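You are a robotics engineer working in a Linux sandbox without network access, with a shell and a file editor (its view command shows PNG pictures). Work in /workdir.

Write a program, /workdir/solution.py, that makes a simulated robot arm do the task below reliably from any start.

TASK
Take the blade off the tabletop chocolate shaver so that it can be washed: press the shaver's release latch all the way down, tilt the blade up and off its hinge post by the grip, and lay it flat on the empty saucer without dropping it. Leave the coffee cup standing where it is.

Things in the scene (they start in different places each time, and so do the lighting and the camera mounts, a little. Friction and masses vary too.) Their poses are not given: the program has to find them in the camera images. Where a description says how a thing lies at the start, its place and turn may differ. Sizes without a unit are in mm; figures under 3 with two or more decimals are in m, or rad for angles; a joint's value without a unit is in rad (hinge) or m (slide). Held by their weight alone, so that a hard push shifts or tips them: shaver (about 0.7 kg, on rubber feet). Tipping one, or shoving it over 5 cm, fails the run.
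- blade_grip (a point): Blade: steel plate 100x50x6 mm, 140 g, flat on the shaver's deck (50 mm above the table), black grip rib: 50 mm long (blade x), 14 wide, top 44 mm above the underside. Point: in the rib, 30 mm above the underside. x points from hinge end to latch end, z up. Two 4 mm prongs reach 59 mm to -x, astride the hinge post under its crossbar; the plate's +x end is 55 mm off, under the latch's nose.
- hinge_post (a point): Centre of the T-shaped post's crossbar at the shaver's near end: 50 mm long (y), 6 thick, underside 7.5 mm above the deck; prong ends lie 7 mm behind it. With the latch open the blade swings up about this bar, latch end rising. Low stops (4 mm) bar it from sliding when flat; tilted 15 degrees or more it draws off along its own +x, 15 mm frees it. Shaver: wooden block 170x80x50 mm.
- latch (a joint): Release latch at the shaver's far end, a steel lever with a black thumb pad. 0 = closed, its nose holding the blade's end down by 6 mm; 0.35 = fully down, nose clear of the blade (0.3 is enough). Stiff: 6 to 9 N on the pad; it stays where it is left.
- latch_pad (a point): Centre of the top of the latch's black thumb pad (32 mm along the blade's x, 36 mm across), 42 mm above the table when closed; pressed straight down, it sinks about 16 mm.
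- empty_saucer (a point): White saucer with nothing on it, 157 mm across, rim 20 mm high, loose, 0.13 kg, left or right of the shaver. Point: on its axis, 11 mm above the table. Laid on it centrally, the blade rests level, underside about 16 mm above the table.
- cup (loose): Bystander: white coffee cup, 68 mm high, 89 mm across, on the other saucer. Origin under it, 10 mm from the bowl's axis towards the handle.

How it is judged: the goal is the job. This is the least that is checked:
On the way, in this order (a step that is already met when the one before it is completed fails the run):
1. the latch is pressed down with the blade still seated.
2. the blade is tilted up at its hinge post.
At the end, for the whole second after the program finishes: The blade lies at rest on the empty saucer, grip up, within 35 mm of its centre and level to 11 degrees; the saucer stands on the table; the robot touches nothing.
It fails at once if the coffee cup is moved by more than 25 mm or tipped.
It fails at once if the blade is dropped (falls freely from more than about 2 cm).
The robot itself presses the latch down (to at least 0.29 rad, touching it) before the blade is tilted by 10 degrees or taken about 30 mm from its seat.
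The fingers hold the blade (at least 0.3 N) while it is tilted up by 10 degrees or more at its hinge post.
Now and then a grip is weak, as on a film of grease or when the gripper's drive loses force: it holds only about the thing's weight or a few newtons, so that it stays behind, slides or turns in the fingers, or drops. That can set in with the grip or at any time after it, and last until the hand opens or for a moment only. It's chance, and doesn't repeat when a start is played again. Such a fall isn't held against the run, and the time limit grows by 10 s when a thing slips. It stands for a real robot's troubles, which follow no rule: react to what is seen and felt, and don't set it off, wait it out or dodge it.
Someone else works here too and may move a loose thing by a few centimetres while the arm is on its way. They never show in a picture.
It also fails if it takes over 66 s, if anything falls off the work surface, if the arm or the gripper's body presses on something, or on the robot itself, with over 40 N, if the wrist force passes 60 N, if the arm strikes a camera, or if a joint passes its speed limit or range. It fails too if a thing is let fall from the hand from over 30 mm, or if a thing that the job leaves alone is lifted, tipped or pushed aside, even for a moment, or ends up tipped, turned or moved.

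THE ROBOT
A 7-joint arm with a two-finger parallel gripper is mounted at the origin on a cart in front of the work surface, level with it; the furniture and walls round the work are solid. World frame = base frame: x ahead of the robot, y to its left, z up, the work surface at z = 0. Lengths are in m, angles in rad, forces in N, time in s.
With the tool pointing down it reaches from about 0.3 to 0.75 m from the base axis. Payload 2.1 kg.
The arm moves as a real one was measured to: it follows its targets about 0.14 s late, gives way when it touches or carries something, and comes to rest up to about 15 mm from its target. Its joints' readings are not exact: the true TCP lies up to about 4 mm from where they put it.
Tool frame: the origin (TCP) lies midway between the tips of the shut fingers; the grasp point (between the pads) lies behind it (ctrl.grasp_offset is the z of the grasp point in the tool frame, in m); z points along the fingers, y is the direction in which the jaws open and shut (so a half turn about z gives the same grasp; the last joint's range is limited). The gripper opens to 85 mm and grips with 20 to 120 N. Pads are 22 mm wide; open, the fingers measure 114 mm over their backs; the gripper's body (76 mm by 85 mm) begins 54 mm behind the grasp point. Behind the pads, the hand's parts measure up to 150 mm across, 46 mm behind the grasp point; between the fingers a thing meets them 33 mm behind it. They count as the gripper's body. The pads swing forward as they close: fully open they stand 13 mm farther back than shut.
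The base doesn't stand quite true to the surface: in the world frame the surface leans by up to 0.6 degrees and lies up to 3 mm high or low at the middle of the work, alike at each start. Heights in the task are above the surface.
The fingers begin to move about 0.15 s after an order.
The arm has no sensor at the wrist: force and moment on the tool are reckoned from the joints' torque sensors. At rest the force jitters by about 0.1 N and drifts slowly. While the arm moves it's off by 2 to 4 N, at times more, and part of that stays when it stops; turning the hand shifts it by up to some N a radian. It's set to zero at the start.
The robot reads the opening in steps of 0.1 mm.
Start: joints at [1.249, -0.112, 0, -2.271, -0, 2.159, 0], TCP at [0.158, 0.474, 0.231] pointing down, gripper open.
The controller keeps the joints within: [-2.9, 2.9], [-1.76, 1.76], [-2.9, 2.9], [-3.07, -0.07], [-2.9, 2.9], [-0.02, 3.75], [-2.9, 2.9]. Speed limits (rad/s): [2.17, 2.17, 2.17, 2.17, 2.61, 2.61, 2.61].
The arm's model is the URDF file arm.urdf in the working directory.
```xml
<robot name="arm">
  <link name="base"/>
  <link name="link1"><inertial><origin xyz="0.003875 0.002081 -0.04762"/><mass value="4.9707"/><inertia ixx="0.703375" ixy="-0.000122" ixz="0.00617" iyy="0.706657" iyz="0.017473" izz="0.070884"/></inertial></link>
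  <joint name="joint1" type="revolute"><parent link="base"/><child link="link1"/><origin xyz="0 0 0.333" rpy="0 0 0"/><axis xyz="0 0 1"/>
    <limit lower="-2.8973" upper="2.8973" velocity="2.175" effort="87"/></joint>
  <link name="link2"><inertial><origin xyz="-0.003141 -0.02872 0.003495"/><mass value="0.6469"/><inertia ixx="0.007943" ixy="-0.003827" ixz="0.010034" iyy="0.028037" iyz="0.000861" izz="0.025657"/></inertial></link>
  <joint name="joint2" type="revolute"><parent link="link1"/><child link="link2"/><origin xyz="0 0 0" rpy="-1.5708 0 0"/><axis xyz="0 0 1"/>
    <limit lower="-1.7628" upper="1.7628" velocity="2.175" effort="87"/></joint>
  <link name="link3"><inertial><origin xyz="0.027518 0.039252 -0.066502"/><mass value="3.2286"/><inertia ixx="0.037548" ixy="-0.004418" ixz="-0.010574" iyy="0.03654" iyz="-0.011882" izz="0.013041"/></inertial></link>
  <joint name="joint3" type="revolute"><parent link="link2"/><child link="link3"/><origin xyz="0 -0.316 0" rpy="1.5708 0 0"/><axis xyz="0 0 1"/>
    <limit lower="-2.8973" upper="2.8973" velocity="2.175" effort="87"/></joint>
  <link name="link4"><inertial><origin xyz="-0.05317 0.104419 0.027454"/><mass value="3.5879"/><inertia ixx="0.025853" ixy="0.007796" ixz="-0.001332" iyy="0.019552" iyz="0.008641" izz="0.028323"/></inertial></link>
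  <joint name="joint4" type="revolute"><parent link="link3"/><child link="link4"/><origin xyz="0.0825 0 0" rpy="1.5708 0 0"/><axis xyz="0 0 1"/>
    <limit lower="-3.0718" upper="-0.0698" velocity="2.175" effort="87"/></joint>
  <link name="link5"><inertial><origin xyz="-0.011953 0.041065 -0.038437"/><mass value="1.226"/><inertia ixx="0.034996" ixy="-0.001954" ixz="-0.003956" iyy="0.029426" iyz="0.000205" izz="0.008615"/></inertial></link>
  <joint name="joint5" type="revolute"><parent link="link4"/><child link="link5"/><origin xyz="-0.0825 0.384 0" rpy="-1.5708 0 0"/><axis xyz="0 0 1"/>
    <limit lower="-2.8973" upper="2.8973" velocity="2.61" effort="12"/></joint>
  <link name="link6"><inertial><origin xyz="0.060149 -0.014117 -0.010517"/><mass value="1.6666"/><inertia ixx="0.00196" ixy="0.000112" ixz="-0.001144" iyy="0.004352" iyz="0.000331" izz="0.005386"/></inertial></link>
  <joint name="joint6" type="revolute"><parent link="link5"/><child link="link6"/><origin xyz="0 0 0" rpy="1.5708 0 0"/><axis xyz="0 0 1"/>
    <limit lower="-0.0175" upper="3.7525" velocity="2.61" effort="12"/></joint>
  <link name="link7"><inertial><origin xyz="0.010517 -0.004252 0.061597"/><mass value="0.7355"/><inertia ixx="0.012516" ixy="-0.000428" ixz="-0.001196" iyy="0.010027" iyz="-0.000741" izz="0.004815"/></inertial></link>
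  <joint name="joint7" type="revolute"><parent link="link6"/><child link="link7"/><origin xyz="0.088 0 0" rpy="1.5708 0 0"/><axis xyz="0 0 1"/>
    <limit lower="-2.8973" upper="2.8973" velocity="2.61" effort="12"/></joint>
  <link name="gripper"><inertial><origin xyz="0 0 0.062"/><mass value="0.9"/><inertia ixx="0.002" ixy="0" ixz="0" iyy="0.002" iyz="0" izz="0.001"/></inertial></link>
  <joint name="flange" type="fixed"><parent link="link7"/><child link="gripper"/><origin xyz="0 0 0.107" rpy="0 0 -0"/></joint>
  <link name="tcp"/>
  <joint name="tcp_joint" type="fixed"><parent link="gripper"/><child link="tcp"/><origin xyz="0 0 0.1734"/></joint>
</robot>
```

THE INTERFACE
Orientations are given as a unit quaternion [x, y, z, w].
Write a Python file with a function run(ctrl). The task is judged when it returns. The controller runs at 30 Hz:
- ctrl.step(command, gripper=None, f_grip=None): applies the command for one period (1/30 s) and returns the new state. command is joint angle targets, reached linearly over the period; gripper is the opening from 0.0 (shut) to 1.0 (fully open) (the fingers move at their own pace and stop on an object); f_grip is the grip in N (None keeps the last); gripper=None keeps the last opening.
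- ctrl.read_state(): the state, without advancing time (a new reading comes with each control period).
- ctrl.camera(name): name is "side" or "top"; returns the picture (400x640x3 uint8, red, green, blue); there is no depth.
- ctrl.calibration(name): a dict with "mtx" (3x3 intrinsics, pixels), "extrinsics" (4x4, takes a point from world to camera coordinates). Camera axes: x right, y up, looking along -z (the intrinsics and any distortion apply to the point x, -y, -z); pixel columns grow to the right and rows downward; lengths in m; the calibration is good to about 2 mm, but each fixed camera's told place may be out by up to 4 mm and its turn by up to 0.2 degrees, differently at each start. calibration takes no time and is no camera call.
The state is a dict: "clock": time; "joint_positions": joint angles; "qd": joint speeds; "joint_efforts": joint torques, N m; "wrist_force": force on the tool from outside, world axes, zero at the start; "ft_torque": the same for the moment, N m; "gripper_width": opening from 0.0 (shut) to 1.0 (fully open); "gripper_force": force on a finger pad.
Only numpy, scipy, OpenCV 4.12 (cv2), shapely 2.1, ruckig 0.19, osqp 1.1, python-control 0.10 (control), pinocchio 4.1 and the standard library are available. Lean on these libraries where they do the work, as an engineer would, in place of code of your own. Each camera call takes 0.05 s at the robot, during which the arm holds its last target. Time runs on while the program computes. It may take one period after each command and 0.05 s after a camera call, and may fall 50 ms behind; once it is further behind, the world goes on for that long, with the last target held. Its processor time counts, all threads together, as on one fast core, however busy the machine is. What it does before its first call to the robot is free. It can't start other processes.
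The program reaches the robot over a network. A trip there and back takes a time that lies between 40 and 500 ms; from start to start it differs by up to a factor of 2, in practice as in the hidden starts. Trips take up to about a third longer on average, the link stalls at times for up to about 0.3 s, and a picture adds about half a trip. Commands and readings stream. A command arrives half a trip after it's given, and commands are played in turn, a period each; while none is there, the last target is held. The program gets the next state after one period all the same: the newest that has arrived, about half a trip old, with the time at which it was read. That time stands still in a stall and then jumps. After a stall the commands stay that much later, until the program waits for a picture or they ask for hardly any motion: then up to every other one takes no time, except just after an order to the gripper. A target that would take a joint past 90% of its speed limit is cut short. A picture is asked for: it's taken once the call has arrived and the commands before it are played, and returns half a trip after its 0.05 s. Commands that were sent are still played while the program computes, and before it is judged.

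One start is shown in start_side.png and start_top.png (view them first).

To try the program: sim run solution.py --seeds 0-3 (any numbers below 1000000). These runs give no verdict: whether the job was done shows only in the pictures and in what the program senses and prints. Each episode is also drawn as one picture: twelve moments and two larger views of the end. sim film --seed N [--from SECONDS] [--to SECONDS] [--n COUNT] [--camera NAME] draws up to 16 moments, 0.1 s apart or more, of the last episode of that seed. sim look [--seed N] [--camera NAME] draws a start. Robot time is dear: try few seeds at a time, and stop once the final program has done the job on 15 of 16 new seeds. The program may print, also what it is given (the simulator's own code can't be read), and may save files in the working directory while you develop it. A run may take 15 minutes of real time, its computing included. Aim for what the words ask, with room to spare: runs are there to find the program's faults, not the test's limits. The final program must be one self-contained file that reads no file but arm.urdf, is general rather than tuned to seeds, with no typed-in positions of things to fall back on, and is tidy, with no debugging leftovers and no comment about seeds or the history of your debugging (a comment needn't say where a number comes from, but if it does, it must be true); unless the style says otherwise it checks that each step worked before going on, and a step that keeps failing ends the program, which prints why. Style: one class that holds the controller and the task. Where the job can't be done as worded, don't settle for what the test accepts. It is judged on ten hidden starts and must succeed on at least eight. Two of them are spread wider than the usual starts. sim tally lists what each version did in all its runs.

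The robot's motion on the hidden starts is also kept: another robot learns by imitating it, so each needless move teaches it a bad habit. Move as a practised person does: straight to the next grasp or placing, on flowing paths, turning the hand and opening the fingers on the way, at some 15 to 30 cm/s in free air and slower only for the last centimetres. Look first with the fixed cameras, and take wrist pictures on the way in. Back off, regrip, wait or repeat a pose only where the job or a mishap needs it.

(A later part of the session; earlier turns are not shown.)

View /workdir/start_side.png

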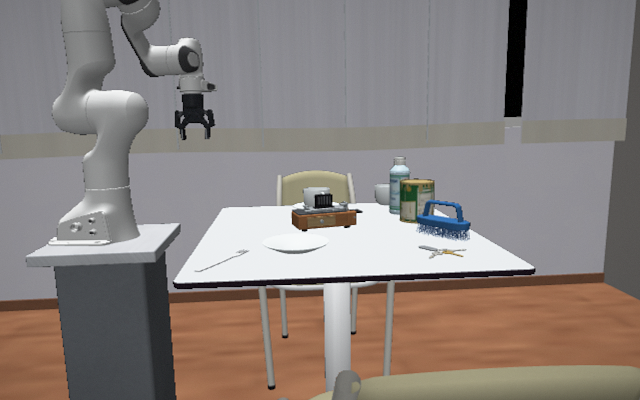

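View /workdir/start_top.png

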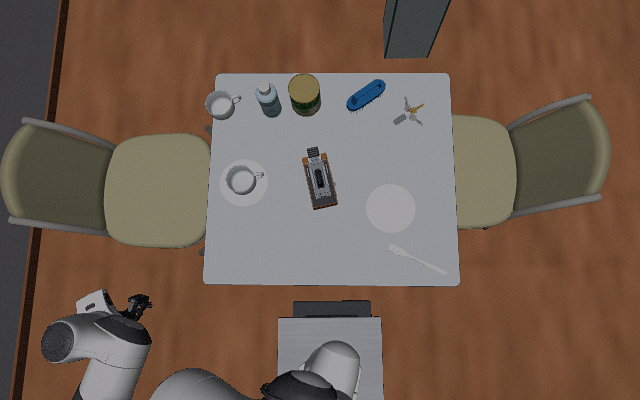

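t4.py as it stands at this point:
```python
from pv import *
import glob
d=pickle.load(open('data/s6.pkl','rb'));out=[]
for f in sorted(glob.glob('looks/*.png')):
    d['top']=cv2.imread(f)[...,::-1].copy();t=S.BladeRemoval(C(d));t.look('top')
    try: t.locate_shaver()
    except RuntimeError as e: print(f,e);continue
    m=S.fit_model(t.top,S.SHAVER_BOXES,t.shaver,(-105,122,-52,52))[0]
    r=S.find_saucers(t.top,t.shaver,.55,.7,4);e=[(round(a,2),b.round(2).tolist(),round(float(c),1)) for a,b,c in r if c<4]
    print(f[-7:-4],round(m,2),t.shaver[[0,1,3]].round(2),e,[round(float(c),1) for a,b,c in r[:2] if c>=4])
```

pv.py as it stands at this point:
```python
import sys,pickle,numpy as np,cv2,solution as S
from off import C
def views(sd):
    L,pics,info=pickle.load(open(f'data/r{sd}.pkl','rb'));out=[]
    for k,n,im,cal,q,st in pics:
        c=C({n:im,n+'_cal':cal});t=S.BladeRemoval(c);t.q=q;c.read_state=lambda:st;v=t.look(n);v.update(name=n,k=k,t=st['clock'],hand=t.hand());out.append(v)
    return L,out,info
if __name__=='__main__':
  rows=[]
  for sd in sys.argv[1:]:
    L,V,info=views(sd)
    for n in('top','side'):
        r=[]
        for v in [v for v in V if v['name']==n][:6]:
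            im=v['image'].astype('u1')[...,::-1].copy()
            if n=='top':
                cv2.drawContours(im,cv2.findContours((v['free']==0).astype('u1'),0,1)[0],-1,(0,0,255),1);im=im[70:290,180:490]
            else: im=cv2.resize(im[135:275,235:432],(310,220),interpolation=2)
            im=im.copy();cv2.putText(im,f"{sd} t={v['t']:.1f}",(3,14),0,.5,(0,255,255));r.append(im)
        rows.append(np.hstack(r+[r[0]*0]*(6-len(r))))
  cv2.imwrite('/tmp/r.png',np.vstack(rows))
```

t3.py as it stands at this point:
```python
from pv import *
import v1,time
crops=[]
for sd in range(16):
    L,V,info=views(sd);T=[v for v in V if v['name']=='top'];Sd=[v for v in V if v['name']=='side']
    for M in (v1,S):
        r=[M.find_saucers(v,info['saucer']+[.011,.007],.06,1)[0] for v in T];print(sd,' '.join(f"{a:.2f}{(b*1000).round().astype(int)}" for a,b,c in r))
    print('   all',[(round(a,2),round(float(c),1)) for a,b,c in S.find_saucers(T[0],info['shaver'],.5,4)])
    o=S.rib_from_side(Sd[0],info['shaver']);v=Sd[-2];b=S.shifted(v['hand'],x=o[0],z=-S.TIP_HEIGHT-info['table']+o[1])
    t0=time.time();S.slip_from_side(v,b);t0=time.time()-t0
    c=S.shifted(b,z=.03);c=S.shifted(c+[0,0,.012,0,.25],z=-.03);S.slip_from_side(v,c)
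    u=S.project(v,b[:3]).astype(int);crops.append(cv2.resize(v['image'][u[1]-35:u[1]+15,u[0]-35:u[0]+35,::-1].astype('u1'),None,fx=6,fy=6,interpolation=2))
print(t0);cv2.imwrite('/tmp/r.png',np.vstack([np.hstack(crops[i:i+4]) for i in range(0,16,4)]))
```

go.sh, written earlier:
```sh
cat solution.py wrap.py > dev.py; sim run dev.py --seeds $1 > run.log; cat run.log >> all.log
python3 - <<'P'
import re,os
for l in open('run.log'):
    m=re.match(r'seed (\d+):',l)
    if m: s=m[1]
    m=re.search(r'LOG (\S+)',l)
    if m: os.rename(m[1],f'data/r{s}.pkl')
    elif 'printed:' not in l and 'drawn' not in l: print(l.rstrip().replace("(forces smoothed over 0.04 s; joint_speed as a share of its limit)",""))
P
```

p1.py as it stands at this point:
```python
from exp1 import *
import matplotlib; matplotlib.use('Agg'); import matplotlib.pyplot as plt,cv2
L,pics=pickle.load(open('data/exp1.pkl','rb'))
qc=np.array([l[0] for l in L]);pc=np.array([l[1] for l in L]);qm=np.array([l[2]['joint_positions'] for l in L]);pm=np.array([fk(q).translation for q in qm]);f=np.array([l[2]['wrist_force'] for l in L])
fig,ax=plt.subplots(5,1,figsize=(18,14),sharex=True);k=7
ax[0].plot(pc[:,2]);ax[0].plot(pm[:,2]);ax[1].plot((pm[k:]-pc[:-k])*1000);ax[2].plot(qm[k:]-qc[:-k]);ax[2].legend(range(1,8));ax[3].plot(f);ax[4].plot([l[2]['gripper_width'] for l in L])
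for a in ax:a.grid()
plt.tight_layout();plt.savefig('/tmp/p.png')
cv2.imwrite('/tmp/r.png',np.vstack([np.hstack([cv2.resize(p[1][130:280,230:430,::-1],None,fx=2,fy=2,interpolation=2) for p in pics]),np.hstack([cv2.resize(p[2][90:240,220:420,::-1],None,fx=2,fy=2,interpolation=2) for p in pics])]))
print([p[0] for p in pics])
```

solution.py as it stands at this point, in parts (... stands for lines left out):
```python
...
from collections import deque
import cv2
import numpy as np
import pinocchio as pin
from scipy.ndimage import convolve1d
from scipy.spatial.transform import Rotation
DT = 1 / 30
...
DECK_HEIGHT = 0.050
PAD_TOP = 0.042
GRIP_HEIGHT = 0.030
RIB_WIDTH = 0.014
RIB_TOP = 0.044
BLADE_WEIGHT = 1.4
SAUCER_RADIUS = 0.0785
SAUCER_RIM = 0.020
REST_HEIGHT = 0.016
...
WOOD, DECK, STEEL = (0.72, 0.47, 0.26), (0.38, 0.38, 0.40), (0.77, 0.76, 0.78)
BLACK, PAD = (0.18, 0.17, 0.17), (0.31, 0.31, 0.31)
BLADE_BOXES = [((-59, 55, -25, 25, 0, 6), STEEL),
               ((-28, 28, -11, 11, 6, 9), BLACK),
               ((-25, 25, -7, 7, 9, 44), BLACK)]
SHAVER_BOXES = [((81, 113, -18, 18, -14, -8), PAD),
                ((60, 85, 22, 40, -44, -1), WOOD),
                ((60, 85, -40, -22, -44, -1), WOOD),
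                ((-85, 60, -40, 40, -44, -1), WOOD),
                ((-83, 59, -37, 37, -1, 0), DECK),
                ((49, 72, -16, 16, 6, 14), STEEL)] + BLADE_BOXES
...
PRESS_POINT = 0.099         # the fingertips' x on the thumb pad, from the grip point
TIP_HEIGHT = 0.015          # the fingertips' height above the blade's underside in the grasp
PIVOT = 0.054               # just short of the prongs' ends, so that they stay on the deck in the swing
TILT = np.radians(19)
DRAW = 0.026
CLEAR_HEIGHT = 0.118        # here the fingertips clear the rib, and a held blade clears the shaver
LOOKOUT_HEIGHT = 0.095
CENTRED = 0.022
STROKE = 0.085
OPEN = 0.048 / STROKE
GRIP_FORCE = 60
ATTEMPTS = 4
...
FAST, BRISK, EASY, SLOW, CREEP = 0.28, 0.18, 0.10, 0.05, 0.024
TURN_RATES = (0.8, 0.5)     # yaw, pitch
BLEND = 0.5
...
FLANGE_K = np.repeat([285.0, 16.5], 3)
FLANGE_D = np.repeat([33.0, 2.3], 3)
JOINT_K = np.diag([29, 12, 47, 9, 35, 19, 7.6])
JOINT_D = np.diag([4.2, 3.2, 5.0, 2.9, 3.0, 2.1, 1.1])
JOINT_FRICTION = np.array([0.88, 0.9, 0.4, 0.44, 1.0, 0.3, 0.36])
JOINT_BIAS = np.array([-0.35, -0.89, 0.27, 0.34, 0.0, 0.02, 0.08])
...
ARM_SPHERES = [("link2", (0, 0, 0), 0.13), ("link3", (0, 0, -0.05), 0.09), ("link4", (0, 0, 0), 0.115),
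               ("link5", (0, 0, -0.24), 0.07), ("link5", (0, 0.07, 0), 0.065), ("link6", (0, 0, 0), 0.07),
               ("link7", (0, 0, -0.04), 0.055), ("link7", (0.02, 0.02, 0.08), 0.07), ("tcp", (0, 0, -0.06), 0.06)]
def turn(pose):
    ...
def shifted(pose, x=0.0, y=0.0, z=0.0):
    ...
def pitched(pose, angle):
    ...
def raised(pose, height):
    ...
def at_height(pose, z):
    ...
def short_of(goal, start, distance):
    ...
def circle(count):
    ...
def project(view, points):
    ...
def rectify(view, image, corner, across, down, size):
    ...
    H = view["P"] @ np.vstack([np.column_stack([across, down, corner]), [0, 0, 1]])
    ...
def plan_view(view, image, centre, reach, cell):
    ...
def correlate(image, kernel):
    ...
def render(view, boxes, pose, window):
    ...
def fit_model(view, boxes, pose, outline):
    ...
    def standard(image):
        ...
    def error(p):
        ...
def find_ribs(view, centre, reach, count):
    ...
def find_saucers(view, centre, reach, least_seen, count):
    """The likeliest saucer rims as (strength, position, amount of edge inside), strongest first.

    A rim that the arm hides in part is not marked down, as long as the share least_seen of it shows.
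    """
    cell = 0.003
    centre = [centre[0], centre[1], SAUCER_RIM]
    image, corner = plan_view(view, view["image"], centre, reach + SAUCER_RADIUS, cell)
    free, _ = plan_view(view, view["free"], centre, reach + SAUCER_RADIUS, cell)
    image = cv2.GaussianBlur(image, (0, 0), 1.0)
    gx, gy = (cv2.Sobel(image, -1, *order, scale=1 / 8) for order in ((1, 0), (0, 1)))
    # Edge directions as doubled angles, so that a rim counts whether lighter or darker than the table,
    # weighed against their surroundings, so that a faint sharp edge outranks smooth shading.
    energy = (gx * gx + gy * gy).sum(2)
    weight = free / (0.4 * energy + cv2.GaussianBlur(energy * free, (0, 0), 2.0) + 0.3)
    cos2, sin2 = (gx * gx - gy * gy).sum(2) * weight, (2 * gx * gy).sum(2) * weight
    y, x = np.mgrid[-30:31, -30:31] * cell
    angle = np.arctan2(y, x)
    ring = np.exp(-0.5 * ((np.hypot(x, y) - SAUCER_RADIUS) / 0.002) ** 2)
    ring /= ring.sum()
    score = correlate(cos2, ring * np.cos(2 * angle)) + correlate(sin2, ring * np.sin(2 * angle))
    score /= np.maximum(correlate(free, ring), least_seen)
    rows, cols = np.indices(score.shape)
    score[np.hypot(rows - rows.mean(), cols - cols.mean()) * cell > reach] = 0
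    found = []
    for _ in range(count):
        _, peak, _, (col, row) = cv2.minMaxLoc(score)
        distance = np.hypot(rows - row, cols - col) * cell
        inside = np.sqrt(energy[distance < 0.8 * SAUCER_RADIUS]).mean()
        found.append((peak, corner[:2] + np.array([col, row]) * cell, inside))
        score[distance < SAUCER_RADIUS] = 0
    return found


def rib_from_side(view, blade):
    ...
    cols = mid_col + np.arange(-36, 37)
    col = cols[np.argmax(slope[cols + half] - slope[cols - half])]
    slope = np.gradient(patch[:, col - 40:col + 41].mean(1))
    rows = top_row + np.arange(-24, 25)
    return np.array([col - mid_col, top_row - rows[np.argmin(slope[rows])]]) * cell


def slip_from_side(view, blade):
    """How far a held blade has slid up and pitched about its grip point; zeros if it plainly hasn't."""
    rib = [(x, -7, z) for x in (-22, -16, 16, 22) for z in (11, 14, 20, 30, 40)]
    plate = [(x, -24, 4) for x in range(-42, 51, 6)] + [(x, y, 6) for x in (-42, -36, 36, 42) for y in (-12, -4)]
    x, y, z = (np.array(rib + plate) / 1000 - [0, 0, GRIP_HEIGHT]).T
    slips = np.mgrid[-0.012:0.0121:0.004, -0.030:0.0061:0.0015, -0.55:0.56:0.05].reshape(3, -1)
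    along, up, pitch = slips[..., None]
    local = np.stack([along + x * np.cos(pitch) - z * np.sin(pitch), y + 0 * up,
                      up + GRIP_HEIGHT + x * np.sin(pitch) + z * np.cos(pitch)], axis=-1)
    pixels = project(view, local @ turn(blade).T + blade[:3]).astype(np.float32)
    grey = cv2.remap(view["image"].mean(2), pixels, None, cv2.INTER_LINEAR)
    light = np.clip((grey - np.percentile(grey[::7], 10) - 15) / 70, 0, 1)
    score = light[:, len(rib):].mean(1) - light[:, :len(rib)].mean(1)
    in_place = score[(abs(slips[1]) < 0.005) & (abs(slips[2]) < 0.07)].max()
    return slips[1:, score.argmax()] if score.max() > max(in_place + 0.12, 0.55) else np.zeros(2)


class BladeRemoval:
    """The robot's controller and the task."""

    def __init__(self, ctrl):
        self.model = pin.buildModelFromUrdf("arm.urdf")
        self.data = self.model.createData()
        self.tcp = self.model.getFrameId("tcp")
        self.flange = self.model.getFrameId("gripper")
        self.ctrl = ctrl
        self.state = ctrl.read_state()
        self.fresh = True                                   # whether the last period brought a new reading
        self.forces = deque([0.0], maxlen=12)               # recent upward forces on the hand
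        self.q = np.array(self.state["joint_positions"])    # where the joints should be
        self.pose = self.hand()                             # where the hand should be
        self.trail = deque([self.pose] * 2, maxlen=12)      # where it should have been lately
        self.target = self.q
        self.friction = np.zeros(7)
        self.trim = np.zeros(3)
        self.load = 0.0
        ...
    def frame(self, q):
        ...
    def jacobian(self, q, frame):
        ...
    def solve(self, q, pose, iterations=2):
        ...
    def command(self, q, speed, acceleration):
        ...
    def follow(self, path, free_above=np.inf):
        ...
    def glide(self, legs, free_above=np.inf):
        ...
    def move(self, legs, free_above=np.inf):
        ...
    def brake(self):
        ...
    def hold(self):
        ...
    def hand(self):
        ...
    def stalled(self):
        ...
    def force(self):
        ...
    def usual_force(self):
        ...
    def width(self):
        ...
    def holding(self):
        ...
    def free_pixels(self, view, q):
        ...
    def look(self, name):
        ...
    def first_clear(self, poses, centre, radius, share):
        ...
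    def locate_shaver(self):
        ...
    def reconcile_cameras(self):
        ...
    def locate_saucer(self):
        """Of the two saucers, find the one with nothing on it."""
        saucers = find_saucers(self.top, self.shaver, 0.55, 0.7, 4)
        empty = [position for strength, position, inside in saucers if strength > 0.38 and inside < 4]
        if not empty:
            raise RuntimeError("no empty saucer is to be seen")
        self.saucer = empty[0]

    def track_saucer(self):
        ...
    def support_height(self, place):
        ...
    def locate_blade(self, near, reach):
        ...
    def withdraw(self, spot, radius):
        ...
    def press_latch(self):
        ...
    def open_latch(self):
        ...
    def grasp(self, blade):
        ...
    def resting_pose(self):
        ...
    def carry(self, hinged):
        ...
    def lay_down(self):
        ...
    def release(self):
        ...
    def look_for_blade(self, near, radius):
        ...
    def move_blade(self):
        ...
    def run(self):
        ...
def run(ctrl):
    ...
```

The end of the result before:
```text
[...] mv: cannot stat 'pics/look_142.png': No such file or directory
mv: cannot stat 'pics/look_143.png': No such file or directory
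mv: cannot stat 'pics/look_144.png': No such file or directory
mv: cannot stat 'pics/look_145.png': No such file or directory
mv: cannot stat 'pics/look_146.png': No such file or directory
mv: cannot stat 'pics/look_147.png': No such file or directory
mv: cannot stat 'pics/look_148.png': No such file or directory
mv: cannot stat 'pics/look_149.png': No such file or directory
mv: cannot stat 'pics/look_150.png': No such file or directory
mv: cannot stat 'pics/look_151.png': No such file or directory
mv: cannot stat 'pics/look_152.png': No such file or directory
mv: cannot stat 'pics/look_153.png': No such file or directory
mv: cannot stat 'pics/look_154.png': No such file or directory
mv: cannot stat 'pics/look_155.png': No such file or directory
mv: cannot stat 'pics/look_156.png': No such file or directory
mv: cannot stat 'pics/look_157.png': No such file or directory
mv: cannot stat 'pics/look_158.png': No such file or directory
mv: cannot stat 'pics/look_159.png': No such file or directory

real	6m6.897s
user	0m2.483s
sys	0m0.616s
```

```bash
cd /workdir; ls pics | grep look | head -80 | tr '\n' ' '; for f in pics/look_*; do n=${f##*_}; n=${n%.png}; [ $n -ge 2 ] && mv $f looks/$(printf %03d $n).png; done; python3 t4.py
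```

```text
look_1.png look_10.png look_11.png look_12.png look_13.png look_14.png look_15.png look_16.png look_17.png look_18.png look_19.png look_2.png look_20.png look_21.png look_22.png look_23.png look_24.png look_25.png look_26.png look_27.png look_28.png look_29.png look_3.png look_30.png look_31.png look_32.png look_33.png look_34.png look_35.png look_36.png look_37.png look_38.png look_39.png look_4.png look_40.png look_41.png look_42.png look_43.png look_44.png look_45.png look_46.png look_47.png look_48.png look_49.png look_5.png look_50.png look_51.png look_52.png look_53.png look_54.png look_55.png look_56.png look_57.png look_58.png look_59.png look_6.png look_60.png look_61.png look_62.png look_7.png look_8.png look_9.png 002 0.97 [ 0.58 -0.01 -0.22] [(0.91, [0.59, 0.3], 1.5), (0.34, [0.73, -0.48], 0.7)] [10.5]
003 0.96 [ 0.54 -0.05 -0.2 ] [(1.04, [0.38, 0.2], 0.4)] [11.4]
004 0.96 [0.55 0.13 0.6 ] [(1.06, [0.4, 0.22], 0.4), (0.33, [0.39, 0.64], 0.6)] [13.6]
005 0.97 [ 0.54 -0.   -0.04] [(0.75, [0.66, -0.16], 1.5)] [14.0]
006 0.97 [ 0.55 -0.02 -0.03] [(1.04, [0.49, -0.2], 0.4)] [12.3]
007 0.97 [ 0.55 -0.04 -0.23] [(0.77, [0.54, 0.28], 1.2)] [12.5]
008 0.97 [0.6  0.05 0.1 ] [(1.04, [0.56, -0.23], 0.4), (0.35, [0.88, -0.34], 3.3)] [12.5]
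009 0.98 [ 0.54  0.11 -0.13] [(1.03, [0.43, 0.3], 0.6), (0.32, [0.04, 0.09], 3.6)] [7.6]
010 0.97 [ 0.5   0.03 -0.16] [(1.06, [0.43, 0.25], 0.4), (0.32, [0.06, 0.09], 2.8)] [12.0]
011 0.97 [ 0.58 -0.05  0.01] [(1.0, [0.44, -0.27], 1.2)] [14.3]
012 0.97 [ 0.57  0.1  -0.11] [(1.0, [0.4, 0.23], 0.4)] [10.3]
013 0.97 [ 0.52 -0.04 -0.48] [(0.79, [0.53, 0.23], 2.1), (0.36, [0.04, 0.09], 1.6)] [8.4]
014 0.98 [ 0.45 -0.12 -0.32] [(0.9, [0.35, 0.19], 1.7), (0.35, [0.05, -0.13], 3.9)] [8.8]
015 0.97 [ 0.5   0.02 -0.15] [(1.06, [0.48, -0.26], 0.4)] [11.2]
016 0.96 [0.61 0.04 0.01] [(1.05, [0.58, -0.15], 0.4)] [9.8]
017 0.97 [ 0.53 -0.1  -0.05] [(1.06, [0.44, -0.27], 0.4)] [11.4]
018 0.97 [0.47 0.06 0.14] [(1.06, [0.46, 0.28], 0.5), (0.32, [0.31, 0.32], 0.5)] [10.5]
019 0.97 [0.47 0.17 0.66] [(1.05, [0.54, -0.2], 0.4)] [11.0]
020 0.97 [ 0.49  0.01 -0.3 ] [(0.78, [0.46, 0.26], 1.9)] [11.2]
021 0.96 [ 0.52  0.09 -0.14] [(1.06, [0.57, -0.11], 0.4)] [12.0]
022 0.96 [0.5  0.07 0.03] [(1.04, [0.45, 0.29], 0.4)] [11.0]
023 0.96 [0.55 0.08 0.14] [(1.03, [0.53, 0.27], 0.4), (0.32, [0.07, 0.08], 3.0)] [12.4]
024 0.96 [ 0.5   0.03 -0.16] [(0.75, [0.56, 0.18], 1.5)] [7.8]
025 0.97 [ 0.54 -0.01 -0.23] [(1.03, [0.52, -0.17], 0.4)] [10.4]
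026 0.97 [ 0.47  0.02 -0.35] [(0.72, [0.6, -0.27], 2.0)] [14.6]
027 0.97 [ 0.57 -0.06 -0.3 ] [(1.06, [0.46, -0.28], 1.3), (0.36, [1.02, -0.35], 0.8)] [13.8]
028 0.96 [0.58 0.08 0.03] [(1.07, [0.41, 0.24], 0.4), (0.32, [0.08, 0.06], 3.2)] [9.6]
029 0.97 [ 0.6   0.02 -0.12] [(0.96, [0.5, 0.21], 0.8)] [10.9]
030 0.97 [0.54 0.01 0.12] [(1.05, [0.46, 0.26], 0.4), (0.36, [0.07, -0.11], 3.6), (0.34, [0.07, 0.06], 2.6)] [9.7]
031 0.97 [ 0.51 -0.01 -0.15] [(0.76, [0.61, -0.16], 1.6)] [11.9]
032 0.97 [ 0.52 -0.07  0.09] [(1.04, [0.52, -0.32], 1.2), (0.34, [0.05, -0.12], 3.5)] [11.9]
033 0.97 [ 0.48  0.12 -0.  ] [(1.05, [0.6, 0.27], 0.4)] [11.9]
034 0.96 [0.6  0.04 0.02] [(0.92, [0.41, 0.3], 0.4)] [12.5]
035 0.97 [ 0.48 -0.02 -0.17] [(0.92, [0.64, -0.16], 1.5)] [7.9]
036 0.97 [0.46 0.07 0.58] [(1.05, [0.38, -0.17], 1.1), (0.34, [0.06, -0.11], 3.3), (0.34, [0.25, 0.57], 1.1)] [6.8]
037 0.96 [0.57 0.02 0.27] [(1.02, [0.41, -0.2], 0.7)] [10.7]
038 0.96 [ 0.52 -0.02  0.53] [(0.67, [0.55, -0.33], 1.9)] [12.2]
039 0.96 [0.53 0.06 0.07] [(1.04, [0.46, -0.19], 0.8)] [11.2]
040 0.97 [ 0.58 -0.02  0.47] [(1.04, [0.45, 0.25], 0.4)] [11.8]
041 0.97 [ 0.5  -0.04  0.23] [(0.76, [0.53, 0.18], 1.3)] [9.0]
042 0.96 [ 0.41  0.12 -0.35] [(1.05, [0.56, -0.26], 0.4), (0.39, [0.27, 0.61], 0.9)] [10.7]
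043 0.97 [ 0.62 -0.01 -0.42] [(0.69, [0.5, 0.31], 1.9), (0.35, [1.09, -0.28], 0.8)] [10.1]
044 0.96 [ 0.53  0.13 -0.26] [(0.73, [0.45, 0.31], 1.6), (0.34, [0.04, -0.11], 2.4)] [12.1]
045 0.97 [ 0.57 -0.08  0.45] [(1.04, [0.45, 0.23], 0.4), (0.34, [1.01, -0.23], 2.2)] [10.3]
046 0.97 [0.51 0.01 0.35] [(0.89, [0.45, -0.25], 1.3)] [10.4]
047 0.97 [ 0.5  -0.06 -0.07] [(1.04, [0.57, 0.15], 0.6)] [10.1]
048 0.96 [ 0.55  0.12 -0.37] [(1.04, [0.4, 0.3], 0.4), (0.33, [0.88, -0.05], 0.5)] [10.5]
049 0.96 [0.55 0.13 0.08] [(0.71, [0.48, -0.27], 2.3), (0.32, [0.07, -0.11], 2.8)] [11.0]
050 0.97 [ 0.48 -0.01 -0.28] [(1.04, [0.62, -0.28], 0.7)] [10.8]
051 0.97 [ 0.46 -0.04 -0.28] [(1.05, [0.38, -0.28], 0.4)] [12.9]
052 0.97 [ 0.55  0.03 -0.16] [(1.07, [0.43, -0.27], 0.5)] [13.0]
053 0.97 [ 0.6  -0.08  0.07] [(1.06, [0.63, 0.23], 0.4)] [9.7]
054 0.97 [0.48 0.07 0.58] [(0.69, [0.46, -0.15], 2.4)] [8.7]
055 0.97 [ 0.53 -0.02 -0.39] [(0.99, [0.51, 0.22], 0.4)] [10.7]
056 0.97 [0.47 0.11 0.26] [(0.91, [0.34, 0.24], 1.3), (0.34, [0.05, 0.07], 3.3)] [11.7]
057 0.97 [0.5  0.02 0.02] [(0.94, [0.51, -0.26], 1.6)] [7.3]
058 0.97 [ 0.46  0.05 -0.04] [(1.0, [0.41, -0.29], 0.4)] [11.0]
059 0.96 [0.55 0.06 0.03] [(0.76, [0.32, 0.24], 2.1)] [6.2]
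060 0.97 [ 0.48 -0.03  0.05] [(1.07, [0.48, 0.27], 0.9)] [10.4]
061 0.96 [0.47 0.07 0.16] [(1.02, [0.55, -0.12], 1.0)] [10.2]
062 0.96 [ 0.51  0.   -0.54] [(1.04, [0.44, 0.25], 0.7)] [12.9]
```

```bash
cd /workdir; python3 - <<'E'
s=open('solution.py').read()
s=s.replace("""        empty = [position for strength, position, inside in saucers if strength > 0.38 and inside < 4]
""","""        empty = [position for strength, position, inside in saucers
                 if strength > 0.36 and inside < 4.3 and 0.27 < np.linalg.norm(position) < 0.8]
""")
open('solution.py','w').write(s)
E
cat > inj_body.py <<'E'
def _inject(s):
    t=s.task; st=dict(n=0,on=False,done=False)
    if MODE=='latch':
        real=t.press_latch
        def fake():
            t.press_latch=wrapped[0]; t.move([(at_height(t.shaver,.14),FAST)]); return True
        calls=[0]
        def p():
            calls[0]+=1
            if calls[0]==1: t.move([(at_height(t.shaver,.14),FAST)]); return True
            return real()
        t.press_latch=p; return
    if MODE=='twice':
        real=t.press_latch; calls=[0]
        def p():
            calls[0]+=1; r=real(); return r and calls[0]>1
        t.press_latch=p; return
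    def hook(names,k):
        if st['done'] or not ('carry' in names or 'lay_down' in names): return
        d=np.linalg.norm((t.pose-t.shaver)[:2]); ds=np.linalg.norm(t.pose[:2]-t.saucer)
        trig,dur={'stay':(True,62),'moment':(t.pose[4]>.12,4),'drawn':(d>.008 and t.pose[2]>.092,9),'edge':(d>.02 and t.pose[2]>.11,9),'mid':(d>.09,9),'rim':(ds<.13,9)}[MODE]
        if trig or st['on']:
            st['on']=True; st['n']+=1; k['gripper']=.0165/.085
            if st['n']>=dur: st['done']=True
    s.hook=hook
E
for ms in stay:20 moment:21 drawn:22 edge:23 mid:24 rim:25 latch:26 twice:27; do echo "MODE='${ms%:*}'" | cat - inj_body.py > inj.py; echo "== $ms"; bash go.sh ${ms#*:} inj.py; done
```

```text
== stay:20
seed 20: ran (22.9 s, 0.37 s of it while the program computed)
  peaks : {'wrist_N': 11.97, 'joint_speed': 0.51}; upsets: ['saucer_empty was moved 26 mm at 1.8 s']
     5.0 press_latch -> True [ 598  103   29 -120   12] F=11.3 table=1.5
     7.5 grasp -> True [ 498  118   68 -126    1] F=0.3 table=1.5
     10.2 carry -> lost [ 502  288   95 -124    1] F=0.2 table=1.5
     12.2 locate_blade -> [ 0.501  0.112  0.05  -0.086  0.   ] [ 317  414  132 -130    2] F=1.2 table=1.5
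    the blade was lost and lies 169 mm from the saucer's centre
     15.5 grasp -> True [501 116  68 -85   2] F=8.0 table=1.5
     18.2 carry -> carried [502 284  96 -89  -2] F=-0.3 table=1.5
     19.6 lay_down -> None [504 291  36 -89   2] F=2.5 table=1.5
     21.5 locate_blade -> [ 0.504  0.286  0.016 -0.087  0.   ] [437 383 130 -95   0] F=0.5 table=1.5
    done: the blade lies 4 mm from the saucer's centre
1 run
== moment:21
seed 21: ran (15.97 s, 0.3 s of it while the program computed)
  peaks : {'wrist_N': 10.99, 'joint_speed': 0.37}
     5.6 press_latch -> True [ 665  -64   26 -142   13] F=10.0 table=-0.2
     8.0 grasp -> True [ 563  -48   65 -148    1] F=4.0 table=-0.2
     11.4 carry -> carried [ 475  292   95 -148    0] F=-1.2 table=-0.2
    the blade has slipped by 13 mm and -9 degrees; allowing for it
     12.8 lay_down -> None [ 476  293   52 -148  155] F=5.0 table=-0.2
     14.6 locate_blade -> [ 0.479  0.299  0.016 -0.12   0.   ] [ 407  382  130 -149   -4] F=-0.5 table=-0.2
    done: the blade lies 5 mm from the saucer's centre
1 run
== drawn:22
seed 22: ran (22.5 s, 0.33 s of it while the program computed)
  peaks : {'wrist_N': 11.25, 'joint_speed': 0.37}
     5.1 press_latch -> True [659  99  28 272  15] F=11.4 table=2.2
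     7.5 grasp -> True [558  76  68 267   2] F=2.4 table=2.2
     9.8 carry -> lost [504 -17 118 267  56] F=0.5 table=2.2
     11.7 locate_blade -> [0.575 0.079 0.05  0.256 0.   ] [414 158 132 266  -1] F=0.2 table=2.2
    the blade was lost and lies 255 mm from the saucer's centre
     14.1 grasp -> True [577  80  67 259   2] F=3.7 table=2.2
     17.0 carry -> carried [459 -82  95 255   1] F=-1.0 table=2.2
    the blade has slipped by -5 mm and 17 degrees; allowing for it
     19.0 lay_down -> None [ 421 -130   28  255 -296] F=5.0 table=2.2
     21.1 locate_blade -> [ 0.419 -0.137  0.016  0.28   0.   ] [378  40 132 253   3] F=-0.9 table=2.2
    done: the blade lies 11 mm from the saucer's centre
1 run
== edge:23
seed 23: ran (22.15 s, 0.44 s of it while the program computed)
  peaks : {'wrist_N': 12.3, 'joint_speed': 0.47}; upsets: ['saucer_empty was moved 27 mm at 4.0 s']
     5.5 press_latch -> True [700  94  30 149  33] F=11.1 table=1.4
     7.9 grasp -> True [599  83  68 150   2] F=-0.1 table=1.4
     10.6 carry -> lost [ 632 -119  106  147  -12] F=-0.6 table=1.4
     12.7 locate_blade -> [ 0.625 -0.015  0.     0.161  0.   ] [572 118 132 138   2] F=-0.6 table=1.4
    the blade was lost and lies 160 mm from the saucer's centre
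     15.2 grasp -> True [626 -15  18 166   2] F=5.3 table=1.4
     16.9 carry -> carried [ 636 -129   95  160    1] F=-1.9 table=1.4
     18.6 lay_down -> None [ 641 -174   33  163    2] F=2.0 table=1.4
     20.7 locate_blade -> [ 0.64  -0.182  0.016  0.144  0.   ] [ 433 -217  132  161    0] F=1.9 table=1.4
    done: the blade lies 7 mm from the saucer's centre
1 run
== mid:24
seed 24: ran (23.0 s, 0.47 s of it while the program computed)
  peaks : {'wrist_N': 11.83, 'joint_speed': 0.62}; upsets: ['saucer_empty was moved 35 mm at 2.6 s']
     5.7 press_latch -> True [ 573  -87   27 -411   13] F=10.7 table=0.1
     8.1 grasp -> True [ 479  -44   66 -417    1] F=0.3 table=0.1
     10.8 carry -> carried [ 534   58   96 -415   -1] F=0.2 table=0.1
    the blade has slipped by 21 mm and 3 degrees; allowing for it
     11.6 lay_down -> None [ 535   57   96 -416    2] F=0.8 table=0.1
     13.6 locate_blade -> [ 0.516  0.039  0.    -0.48   0.   ] [ 353   35  133 -419    6] F=0.1 table=0.1
    the blade was carried and lies 119 mm from the saucer's centre
     16.2 grasp -> True [ 518   39   15 -480    2] F=-0.9 table=0.1
     17.5 carry -> carried [ 532   60   94 -484   -1] F=-2.2 table=0.1
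     19.6 lay_down -> None [ 590  133   30 -484    1] F=3.4 table=0.1
     21.6 locate_blade -> [ 0.592  0.136  0.016 -0.486  0.   ] [ 551  245  130 -490    0] F=-1.5 table=0.1
    done: the blade lies 5 mm from the saucer's centre
1 run
== rim:25
seed 25: ran (24.45 s, 0.44 s of it while the program computed)
  peaks : {'wrist_N': 11.34, 'joint_speed': 0.41}
     6.2 press_latch -> True [ 690 -171   26 -579   35] F=11.3 table=0.0
     8.6 grasp -> True [ 604 -112   66 -585    0] F=0.9 table=0.0
     12.3 carry -> lost [ 450  283   96 -585    3] F=0.2 table=0.0
     14.3 locate_blade -> [ 0.458  0.226  0.02  -1.115  0.   ] [ 268  386  132 -589    0] F=1.6 table=0.0
    the blade was lost and lies 51 mm from the saucer's centre
     17.3 grasp -> True [  457   226    36 -1116    -1] F=2.7 table=0.0
     18.7 carry -> carried [  468   309    95 -1119     1] F=-0.5 table=0.0
    the blade has slipped by -6 mm and -32 degrees; allowing for it
     20.6 lay_down -> None [  456   270    63 -1126   505] F=10.4 table=0.0
     23.0 locate_blade -> [ 0.459  0.258  0.016 -1.079  0.   ] [  389   352   131 -1113    -2] F=2.7 table=0.0
    done: the blade lies 21 mm from the saucer's centre
1 run
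== latch:26
seed 26: ran (24.29 s, 0.54 s of it while the program computed)
  peaks : {'wrist_N': 12.93, 'joint_speed': 0.36}
     3.3 press_latch -> True [559  -3 141 171   2] F=-0.8 table=0.0
     4.8 grasp -> True [560  -3  67 175   2] F=5.2 table=0.0
     7.6 carry -> caught [566   0  68 169  15] F=-1.1 table=0.0
     9.7 locate_blade -> [0.563 0.002 0.05  0.19  0.   ] [461 193 133 168   1] F=-1.5 table=0.0
    the blade was caught and lies 351 mm from the saucer's centre
     13.5 press_latch -> True [663  19  30 169  13] F=12.5 table=0.5
     15.9 grasp -> True [565   2  67 162   3] F=-1.3 table=0.5
     19.0 carry -> carried [ 463 -252   95  166    0] F=-1.1 table=0.5
     20.9 lay_down -> None [ 435 -321   30  168    2] F=1.9 table=0.5
     22.9 locate_blade -> [ 0.432 -0.319  0.016  0.143  0.   ] [ 279 -313  133  165   -2] F=-1.1 table=0.5
    done: the blade lies 4 mm from the saucer's centre
1 run
== twice:27
seed 27: ran (21.92 s, 0.51 s of it while the program computed)
  peaks : {'wrist_N': 14.12, 'joint_speed': 0.35}; upsets: ['saucer_empty was moved 32 mm at 12.9 s']
     5.5 press_latch -> False [658 -11  28 156  12] F=10.7 table=0.0
    the latch did not go down to its stop; looking again
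     11.6 press_latch -> True [657 -10  27 161   5] F=12.9 table=0.0
     14.1 grasp -> True [561 -25  66 154   3] F=-0.3 table=0.0
     16.8 carry -> carried [ 426 -134   95  157    1] F=-0.1 table=0.0
     18.6 lay_down -> None [ 369 -179   30  159    6] F=5.9 table=0.0
     20.5 locate_blade -> [ 0.368 -0.182  0.016  0.161  0.   ] [349 -19 132 153   0] F=-0.9 table=0.0
    done: the blade lies 3 mm from the saucer's centre
1 run
```

```bash
cd /workdir; cat > t5.py <<'E'
from pv import *
crops=[]
for sd in sys.argv[1:]:
    L,V,info=views(sd)
    for v in [v for v in V if v['name']=='side'][1:]:
        u=S.project(v,v['hand'][:3]).astype(int);c=cv2.resize(v['image'][u[1]-25:u[1]+35,u[0]-38:u[0]+38,::-1].astype('u1'),None,fx=6,fy=6,interpolation=2);cv2.putText(c,sd,(5,25),0,.8,(0,255,255),2);crops.append(c)
    v=V[-1];u=S.project(v,[*info['saucer'],.02]).astype(int);crops.append(cv2.resize(v['image'][u[1]-30:u[1]+30,u[0]-38:u[0]+38,::-1].astype('u1'),None,fx=6,fy=6,interpolation=2))
crops+=[crops[0]*0]*(-len(crops)%4)
cv2.imwrite('/tmp/r.png',np.vstack([np.hstack(crops[i:i+4]) for i in range(0,len(crops),4)]))
E
python3 t5.py 21 22 25 24
```

View /tmp/r.png

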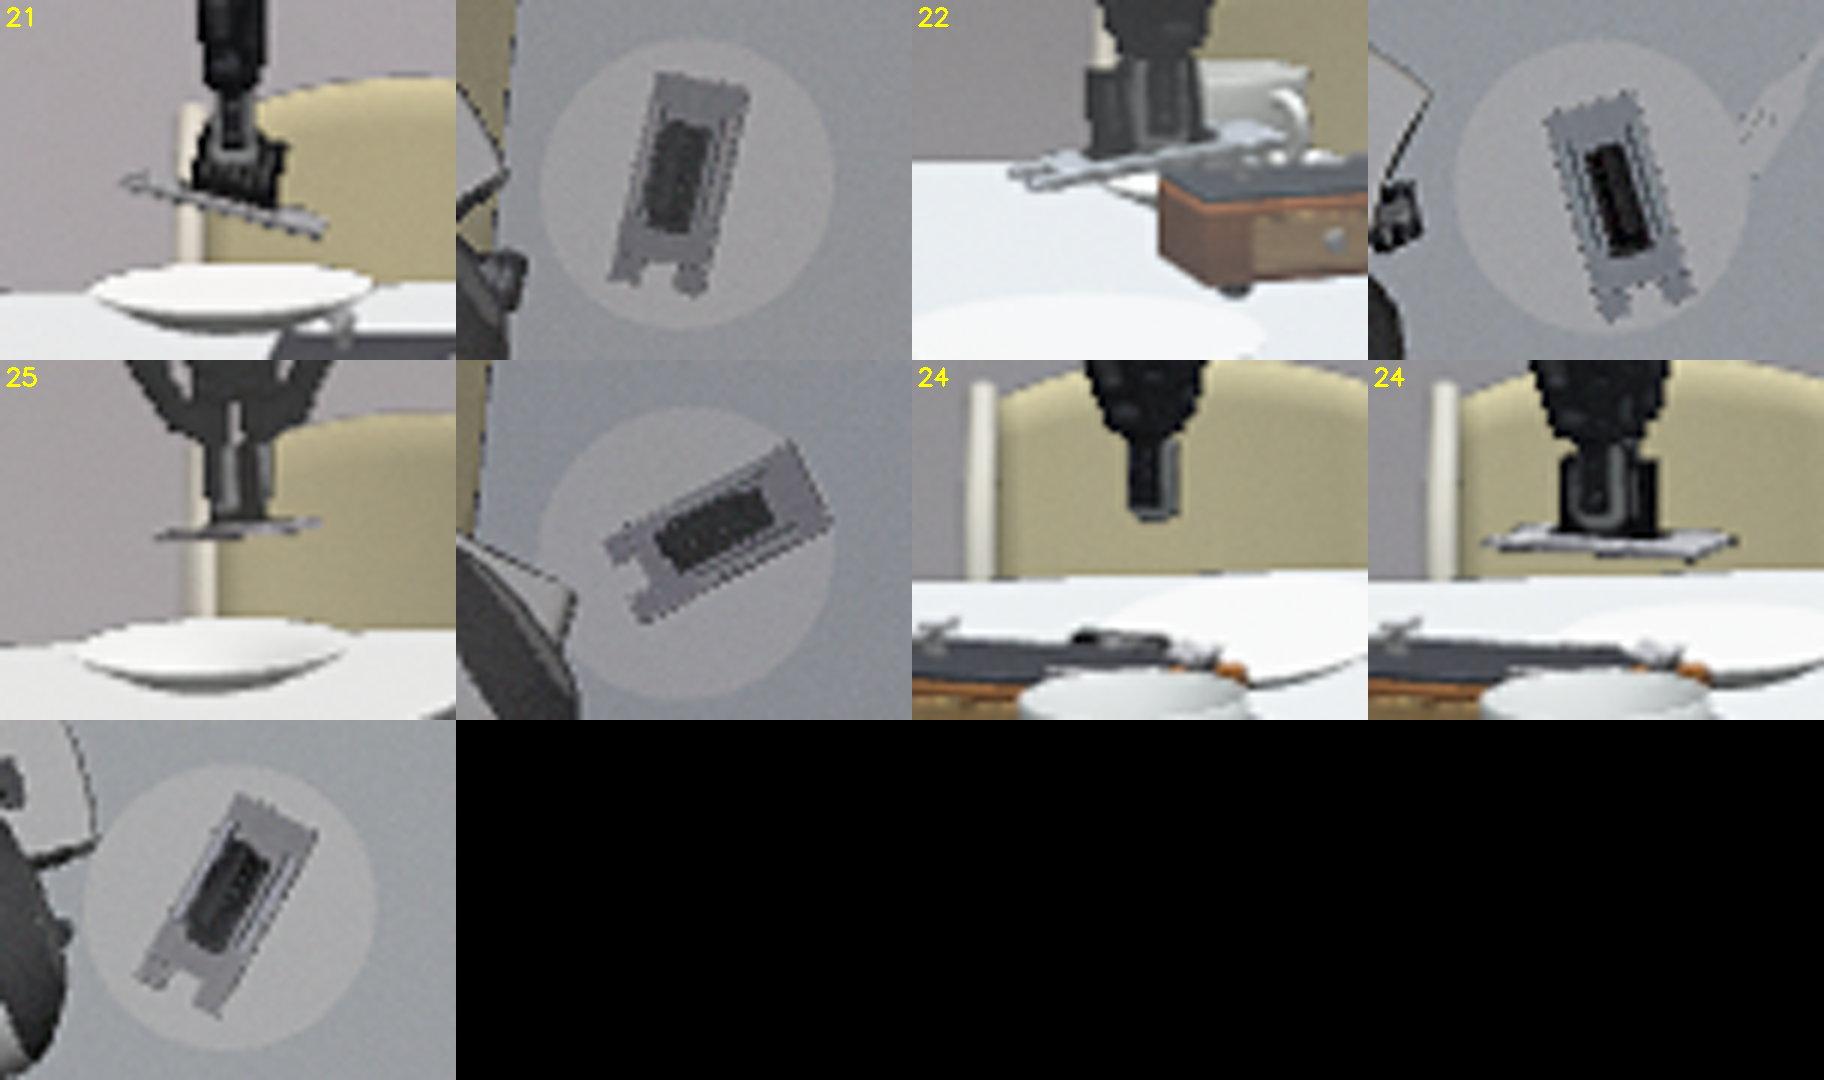

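```bash
cd /workdir; cp solution.py v2.py; python3 - <<'E'
s=open('solution.py').read()
a=s.index('def slip_from_side');b=s.index('class BladeRemoval')
s=s[:a]+'''def slip_from_side(view, blade):
    """How far a held blade has slid up and pitched about its grip point; zeros unless it plainly has."""
    R = turn(blade)
    sight = R.T @ (view["eye"] - blade[:3])
    if abs(sight[0]) > -0.85 * sight[1]:
        return np.zeros(2)      # seen too much from one end to tell
    rib = [(x, -7, z) for x in (-22, -16, 16, 22) for z in (11, 14, 24, 38)]
    plate = [(x, -22, 5) for x in range(-50, 51, 10)]
    below = [(x, -25, -5) for x in range(-50, 51, 10)]
    x, y, z = (np.array(rib + plate + below) / 1000 - [0, 0, GRIP_HEIGHT]).T
    slips = np.mgrid[-0.012:0.0121:0.004, -0.030:0.0061:0.0015, -0.45:0.46:0.03].reshape(3, -1)
    along, up, pitch = slips[..., None]
    local = np.stack([along + x * np.cos(pitch) - z * np.sin(pitch), y + 0 * up,
                      up + GRIP_HEIGHT + x * np.sin(pitch) + z * np.cos(pitch)], axis=-1)
    pixels = project(view, local.reshape(-1, 3) @ R.T + blade[:3]).astype(np.float32).reshape(len(up), -1, 2)
    rib, plate, below = np.split(cv2.remap(view["image"], pixels, None, cv2.INTER_LINEAR),
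                                 [len(rib), len(rib) + len(plate)], axis=1)
    steel, black = plate.mean(1, keepdims=True), np.percentile(rib[::7, :, 1], 10)

    def unlike(a, b, enough):
        return np.minimum(np.abs(a - b) @ np.full(3, 1 / 3 / enough), 1).mean(1)

    # The rib is black; the plate is not, is of one colour, and stands out from what lies below it.
    score = (unlike(plate, black, 70) - unlike(rib, black, 70)
             + 0.5 * (unlike(below, steel, 40) - unlike(plate, steel, 40)))
    in_place = score[(abs(slips[1]) < 0.005) & (abs(slips[2]) < 0.07)].max()
    print("slip", slips[:, score.argmax()].round(3), score.max().round(2), in_place.round(2))
    return slips[1:, score.argmax()] if score.max() > max(in_place + 0.12, 0.55) else np.zeros(2)


'''+s[b:]
s=s.replace('''    # Edge directions as doubled angles, so that a rim counts whether lighter or darker than the table,
    # weighed against their surroundings, so that a faint sharp edge outranks smooth shading.
    energy = (gx * gx + gy * gy).sum(2)
''','''    energy = (gx * gx + gy * gy).sum(2)
    # White on white, the rim is faint: bold edges belong to other things.
    free *= cv2.dilate(energy, np.ones((5, 5))) < 400
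    # Edge directions as doubled angles, so that a rim counts whether lighter or darker than the table,
    # weighed against their surroundings, so that a sharp edge outranks smooth shading.
''')
open('solution.py','w').write(s)
E
cat > t3.py <<'E'
from pv import *
import v2,time
for sd in list(range(16))+list(range(20,28)):
    L,V,info=views(sd);T=[v for v in V if v['name']=='top'];Sd=[v for v in V if v['name']=='side']
    for M in (v2,S):
        r=[M.find_saucers(v,info['saucer'],.065,.22,1)[0] for v in T];print(sd,' '.join(f"{a:.2f}{((b-info['saucer'])*1000).round().astype(int)}" for a,b,c in r))
    o=S.rib_from_side(Sd[0],info['shaver']);v=Sd[-2] if len(Sd)>3 else Sd[-1];b=S.shifted(v['hand'],x=o[0],z=-S.TIP_HEIGHT-info['table']+o[1])
    t0=time.time();S.slip_from_side(v,b);t0=time.time()-t0
    c=S.shifted(b,z=.03);c=S.shifted(c+[0,0,.012,0,.21],z=-.03);S.slip_from_side(v,c)
print(t0)
E
python3 t3.py; python3 t4.py | awk '{print $1,$2,$7,$8,$9,$10}' | sort -k3 | head -12
```

```text
0 0.76[3 0] 0.63[3 0] 1.04[3 0] 0.72[3 0]
0 0.76[3 0] 0.68[3 0] 1.04[3 0] 0.72[3 0]
slip [ 0.  0. -0.] 0.84 0.84
slip [ 0.    -0.012 -0.21 ] 0.84 0.42
1 1.06[-3 -3] 1.06[-3 -3] 1.07[-3 -3] 1.03[-3 -3]
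1 1.06[-3 -3] 1.06[-3 -3] 1.07[-3 -3] 1.08[-3 -3]
slip [-0.012  0.     0.03 ] 1.31 1.31
slip [-0.012 -0.01  -0.18 ] 1.31 0.8
2 0.93[-15   9] 0.92[-15   9] 1.02[0 0] 0.89[3 0]
2 1.07[-15   9] 1.06[-15   9] 1.08[0 0] 1.03[3 0]
slip [ 0.    -0.001 -0.   ] 0.85 0.85
slip [ 0.    -0.013 -0.21 ] 0.89 0.42
3 0.58[ 12 -18] 0.69[0 3] 0.62[6 6] 0.84[0 3]
3 0.67[ 12 -18] 0.67[3 6] 0.79[-3 15] 0.83[0 3]
slip [ 0.    -0.001  0.03 ] 0.87 0.87
slip [ 0.    -0.013 -0.18 ] 0.84 0.36
4 1.05[-3  0] 1.06[-3  0] 1.06[-3  3] 1.04[-3  0]
4 1.05[-3  0] 1.06[-3  0] 1.07[-3  3] 1.06[-3  0]
slip [ 0.  0. -0.] 1.34 1.34
slip [-0.004 -0.012 -0.21 ] 1.34 0.45
5 1.05[ 0 -3] 1.05[ 0 -3] 1.06[ 0 -3] 0.98[ 0 -3]
5 1.05[ 0 -3] 1.05[ 0 -3] 1.06[ 0 -3] 1.06[ 0 -3]
slip [ 0.004 -0.003 -0.   ] 1.19 1.19
slip [ 0.    -0.015 -0.21 ] 1.12 0.39
6 1.06[-3  0] 1.07[-3  0] 1.09[-3  0] 1.07[-3  0]
6 1.06[-3  0] 1.07[-3  0] 1.09[-3  0] 1.08[-3  0]
slip [ 0.    -0.003 -0.   ] 0.92 0.92
slip [-0.004 -0.015 -0.21 ] 0.89 0.47
7 1.05[3 0] 1.05[3 0] 1.01[3 0] 1.03[3 0]
7 1.05[3 0] 1.05[3 0] 1.10[3 0] 1.06[3 0]
slip [-0.004  0.002 -0.   ] 1.34 1.34
slip [-0.008 -0.009 -0.21 ] 1.29 0.46
8 1.04[ -9 -15] 0.93[0 0] 1.00[0 0] 0.92[0 0]
8 1.04[ -9 -15] 1.09[0 0] 1.11[0 0] 1.10[0 0]
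slip [-0.004  0.     0.03 ] 0.92 0.92
slip [-0.004 -0.012 -0.21 ] 0.91 0.44
9 1.05[24  9] 1.04[6 0] 1.00[6 0] 1.05[6 0]
9 1.05[24  9] 1.08[6 0] 1.07[6 0] 1.07[6 0]
slip [ 0.    -0.003 -0.   ] 0.89 0.89
slip [-0.004 -0.015 -0.21 ] 0.92 0.38
10 0.97[0 0] 0.97[0 0] 0.98[0 0] 0.94[0 0]
10 0.97[0 0] 0.97[0 0] 0.98[0 0] 0.98[0 0]
slip [ 0.004  0.002 -0.   ] 1.23 1.23
slip [ 0.   -0.01 -0.21] 1.26 0.51
11 0.84[-3  0] 0.81[-3  0] 0.63[-3  0] 0.77[-3  0]
11 0.84[-3  0] 0.81[-3  0] 1.10[-3  0] 0.77[-3  0]
slip [ 0.    -0.003 -0.   ] 1.4 1.4
slip [-0.004 -0.015 -0.21 ] 1.4 0.54
12 1.04[3 0] 1.04[3 0] 1.09[3 0] 1.04[3 0]
12 1.04[3 0] 1.04[3 0] 1.09[3 0] 1.04[3 0]
slip [-0.008 -0.001 -0.   ] 1.16 1.16
slip [-0.008 -0.012 -0.21 ] 1.14 0.58
13 1.06[21 24] 1.06[21 24] 0.95[ 3 -3] 0.99[ 3 -3]
13 1.06[21 24] 1.06[21 24] 1.08[3 0] 1.07[ 3 -3]
slip [ 0.    -0.003 -0.03 ] 1.12 1.12
slip [-0.008 -0.013 -0.24 ] 1.18 0.58
14 0.77[ 0 -3] 0.77[ 0 -3] 0.72[6 0] 0.64[ 0 -3]
14 0.77[ 0 -3] 0.77[ 0 -3] 0.72[6 0] 0.78[ 0 -3]
15 1.07[0 0] 1.07[0 0] 1.09[0 0] 1.05[0 0]
15 1.07[0 0] 1.07[0 0] 1.10[0 0] 1.06[0 0]
slip [ 0.    -0.003 -0.   ] 1.24 1.24
slip [ 0.    -0.013 -0.24 ] 1.18 0.52
20 0.67[ 21 -15] 0.97[0 0] 0.67[0 0] 0.97[0 0] 0.72[0 9] 0.57[0 0]
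20 0.67[ 21 -15] 0.97[0 0] 0.67[0 0] 0.97[0 0] 0.76[-3  9] 0.63[0 0]
slip [ 0.    -0.004 -0.03 ] 0.91 0.91
slip [-0.004 -0.015 -0.24 ] 0.93 0.45
21 1.07[0 0] 1.06[0 0] 1.10[0 0] 0.99[3 0]
21 1.07[0 0] 1.06[0 0] 1.10[0 0] 1.06[3 0]
slip [ 0.004 -0.015 -0.24 ] 1.07 0.23
slip [ 0.    -0.028 -0.45 ] 1.06 0.19
22 1.00[0 0] 1.00[0 0] 1.00[0 0] 0.99[0 0] 0.84[0 0] 0.89[0 0]
22 1.00[0 0] 1.00[0 0] 1.00[0 0] 0.99[0 0] 0.89[0 0] 1.01[0 0]
slip [-0.004  0.006  0.12 ] 1.21 1.03
slip [-0.008 -0.004 -0.09 ] 1.23 1.2
23 0.73[-18 -15] 0.72[3 0] 0.73[3 0] 0.84[3 0] 0.88[6 0] 0.63[3 0]
23 0.73[-18 -15] 0.72[3 0] 0.73[3 0] 0.84[3 0] 1.09[6 0] 0.72[3 0]
slip [ 0.    -0.003 -0.03 ] 1.22 1.22
slip [-0.004 -0.018 -0.21 ] 1.24 0.44
24 1.06[21 15] 1.06[-9  0] 0.98[-6 -6] 1.05[0 0] 1.07[0 0] 1.00[3 0] 1.04[0 0]
24 1.06[21 15] 1.08[-9  0] 0.98[-6 -6] 1.06[0 0] 1.08[0 0] 1.00[3 0] 1.08[0 0]
slip [ 0.008  0.    -0.   ] 1.13 1.13
slip [ 0.004 -0.013 -0.21 ] 1.27 0.51
25 1.03[0 0] 1.03[0 3] 0.88[-3  0] 0.54[18 36] 1.04[-3  0] 0.94[-3  0]
25 1.03[0 0] 1.03[0 3] 1.05[-3  0] 0.37[ 3 45] 1.06[-3  0] 1.06[-3  0]
26 0.93[ 0 -3] 0.93[ 0 -3] 0.93[ 0 -3] 0.93[ 0 -3] 0.85[-3  0] 0.94[-3 -3]
26 1.05[ 0 -3] 1.04[ 0 -3] 1.05[ 0 -3] 1.04[ 0 -3] 0.78[-3  3] 1.07[ 0 -3]
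slip [ 0.004  0.002 -0.   ] 1.23 1.23
slip [ 0.    -0.012 -0.24 ] 1.22 0.55
27 1.01[ 24 -18] 1.02[ 27 -18] 1.05[0 0] 1.06[0 0] 0.99[0 0]
27 1.01[ 24 -18] 1.02[ 27 -18] 1.05[0 0] 1.06[0 0] 1.04[0 3]
slip [-0.004 -0.003 -0.03 ] 1.11 1.11
slip [-0.008 -0.013 -0.24 ] 1.12 0.53
0.029506921768188477
043 0.97 [(0.69, [0.5, 0.31], 1.9),
026 0.97 [(0.72, [0.6, -0.27], 2.0),
038 0.96 [(0.75, [0.55, -0.32], 2.0),
024 0.96 [(0.75, [0.56, 0.18], 1.5),
005 0.97 [(0.75, [0.66, -0.16], 1.5),
041 0.97 [(0.76, [0.53, 0.18], 1.3),
031 0.97 [(0.77, [0.61, -0.16], 1.6),
007 0.97 [(0.78, [0.54, 0.28], 1.2),
013 0.97 [(0.79, [0.53, 0.23], 2.1),
044 0.96 [(0.81, [0.45, 0.31], 1.6),
014 0.98 [(0.9, [0.35, 0.19], 1.7),
035 0.97 [(0.92, [0.64, -0.16], 1.5),
```

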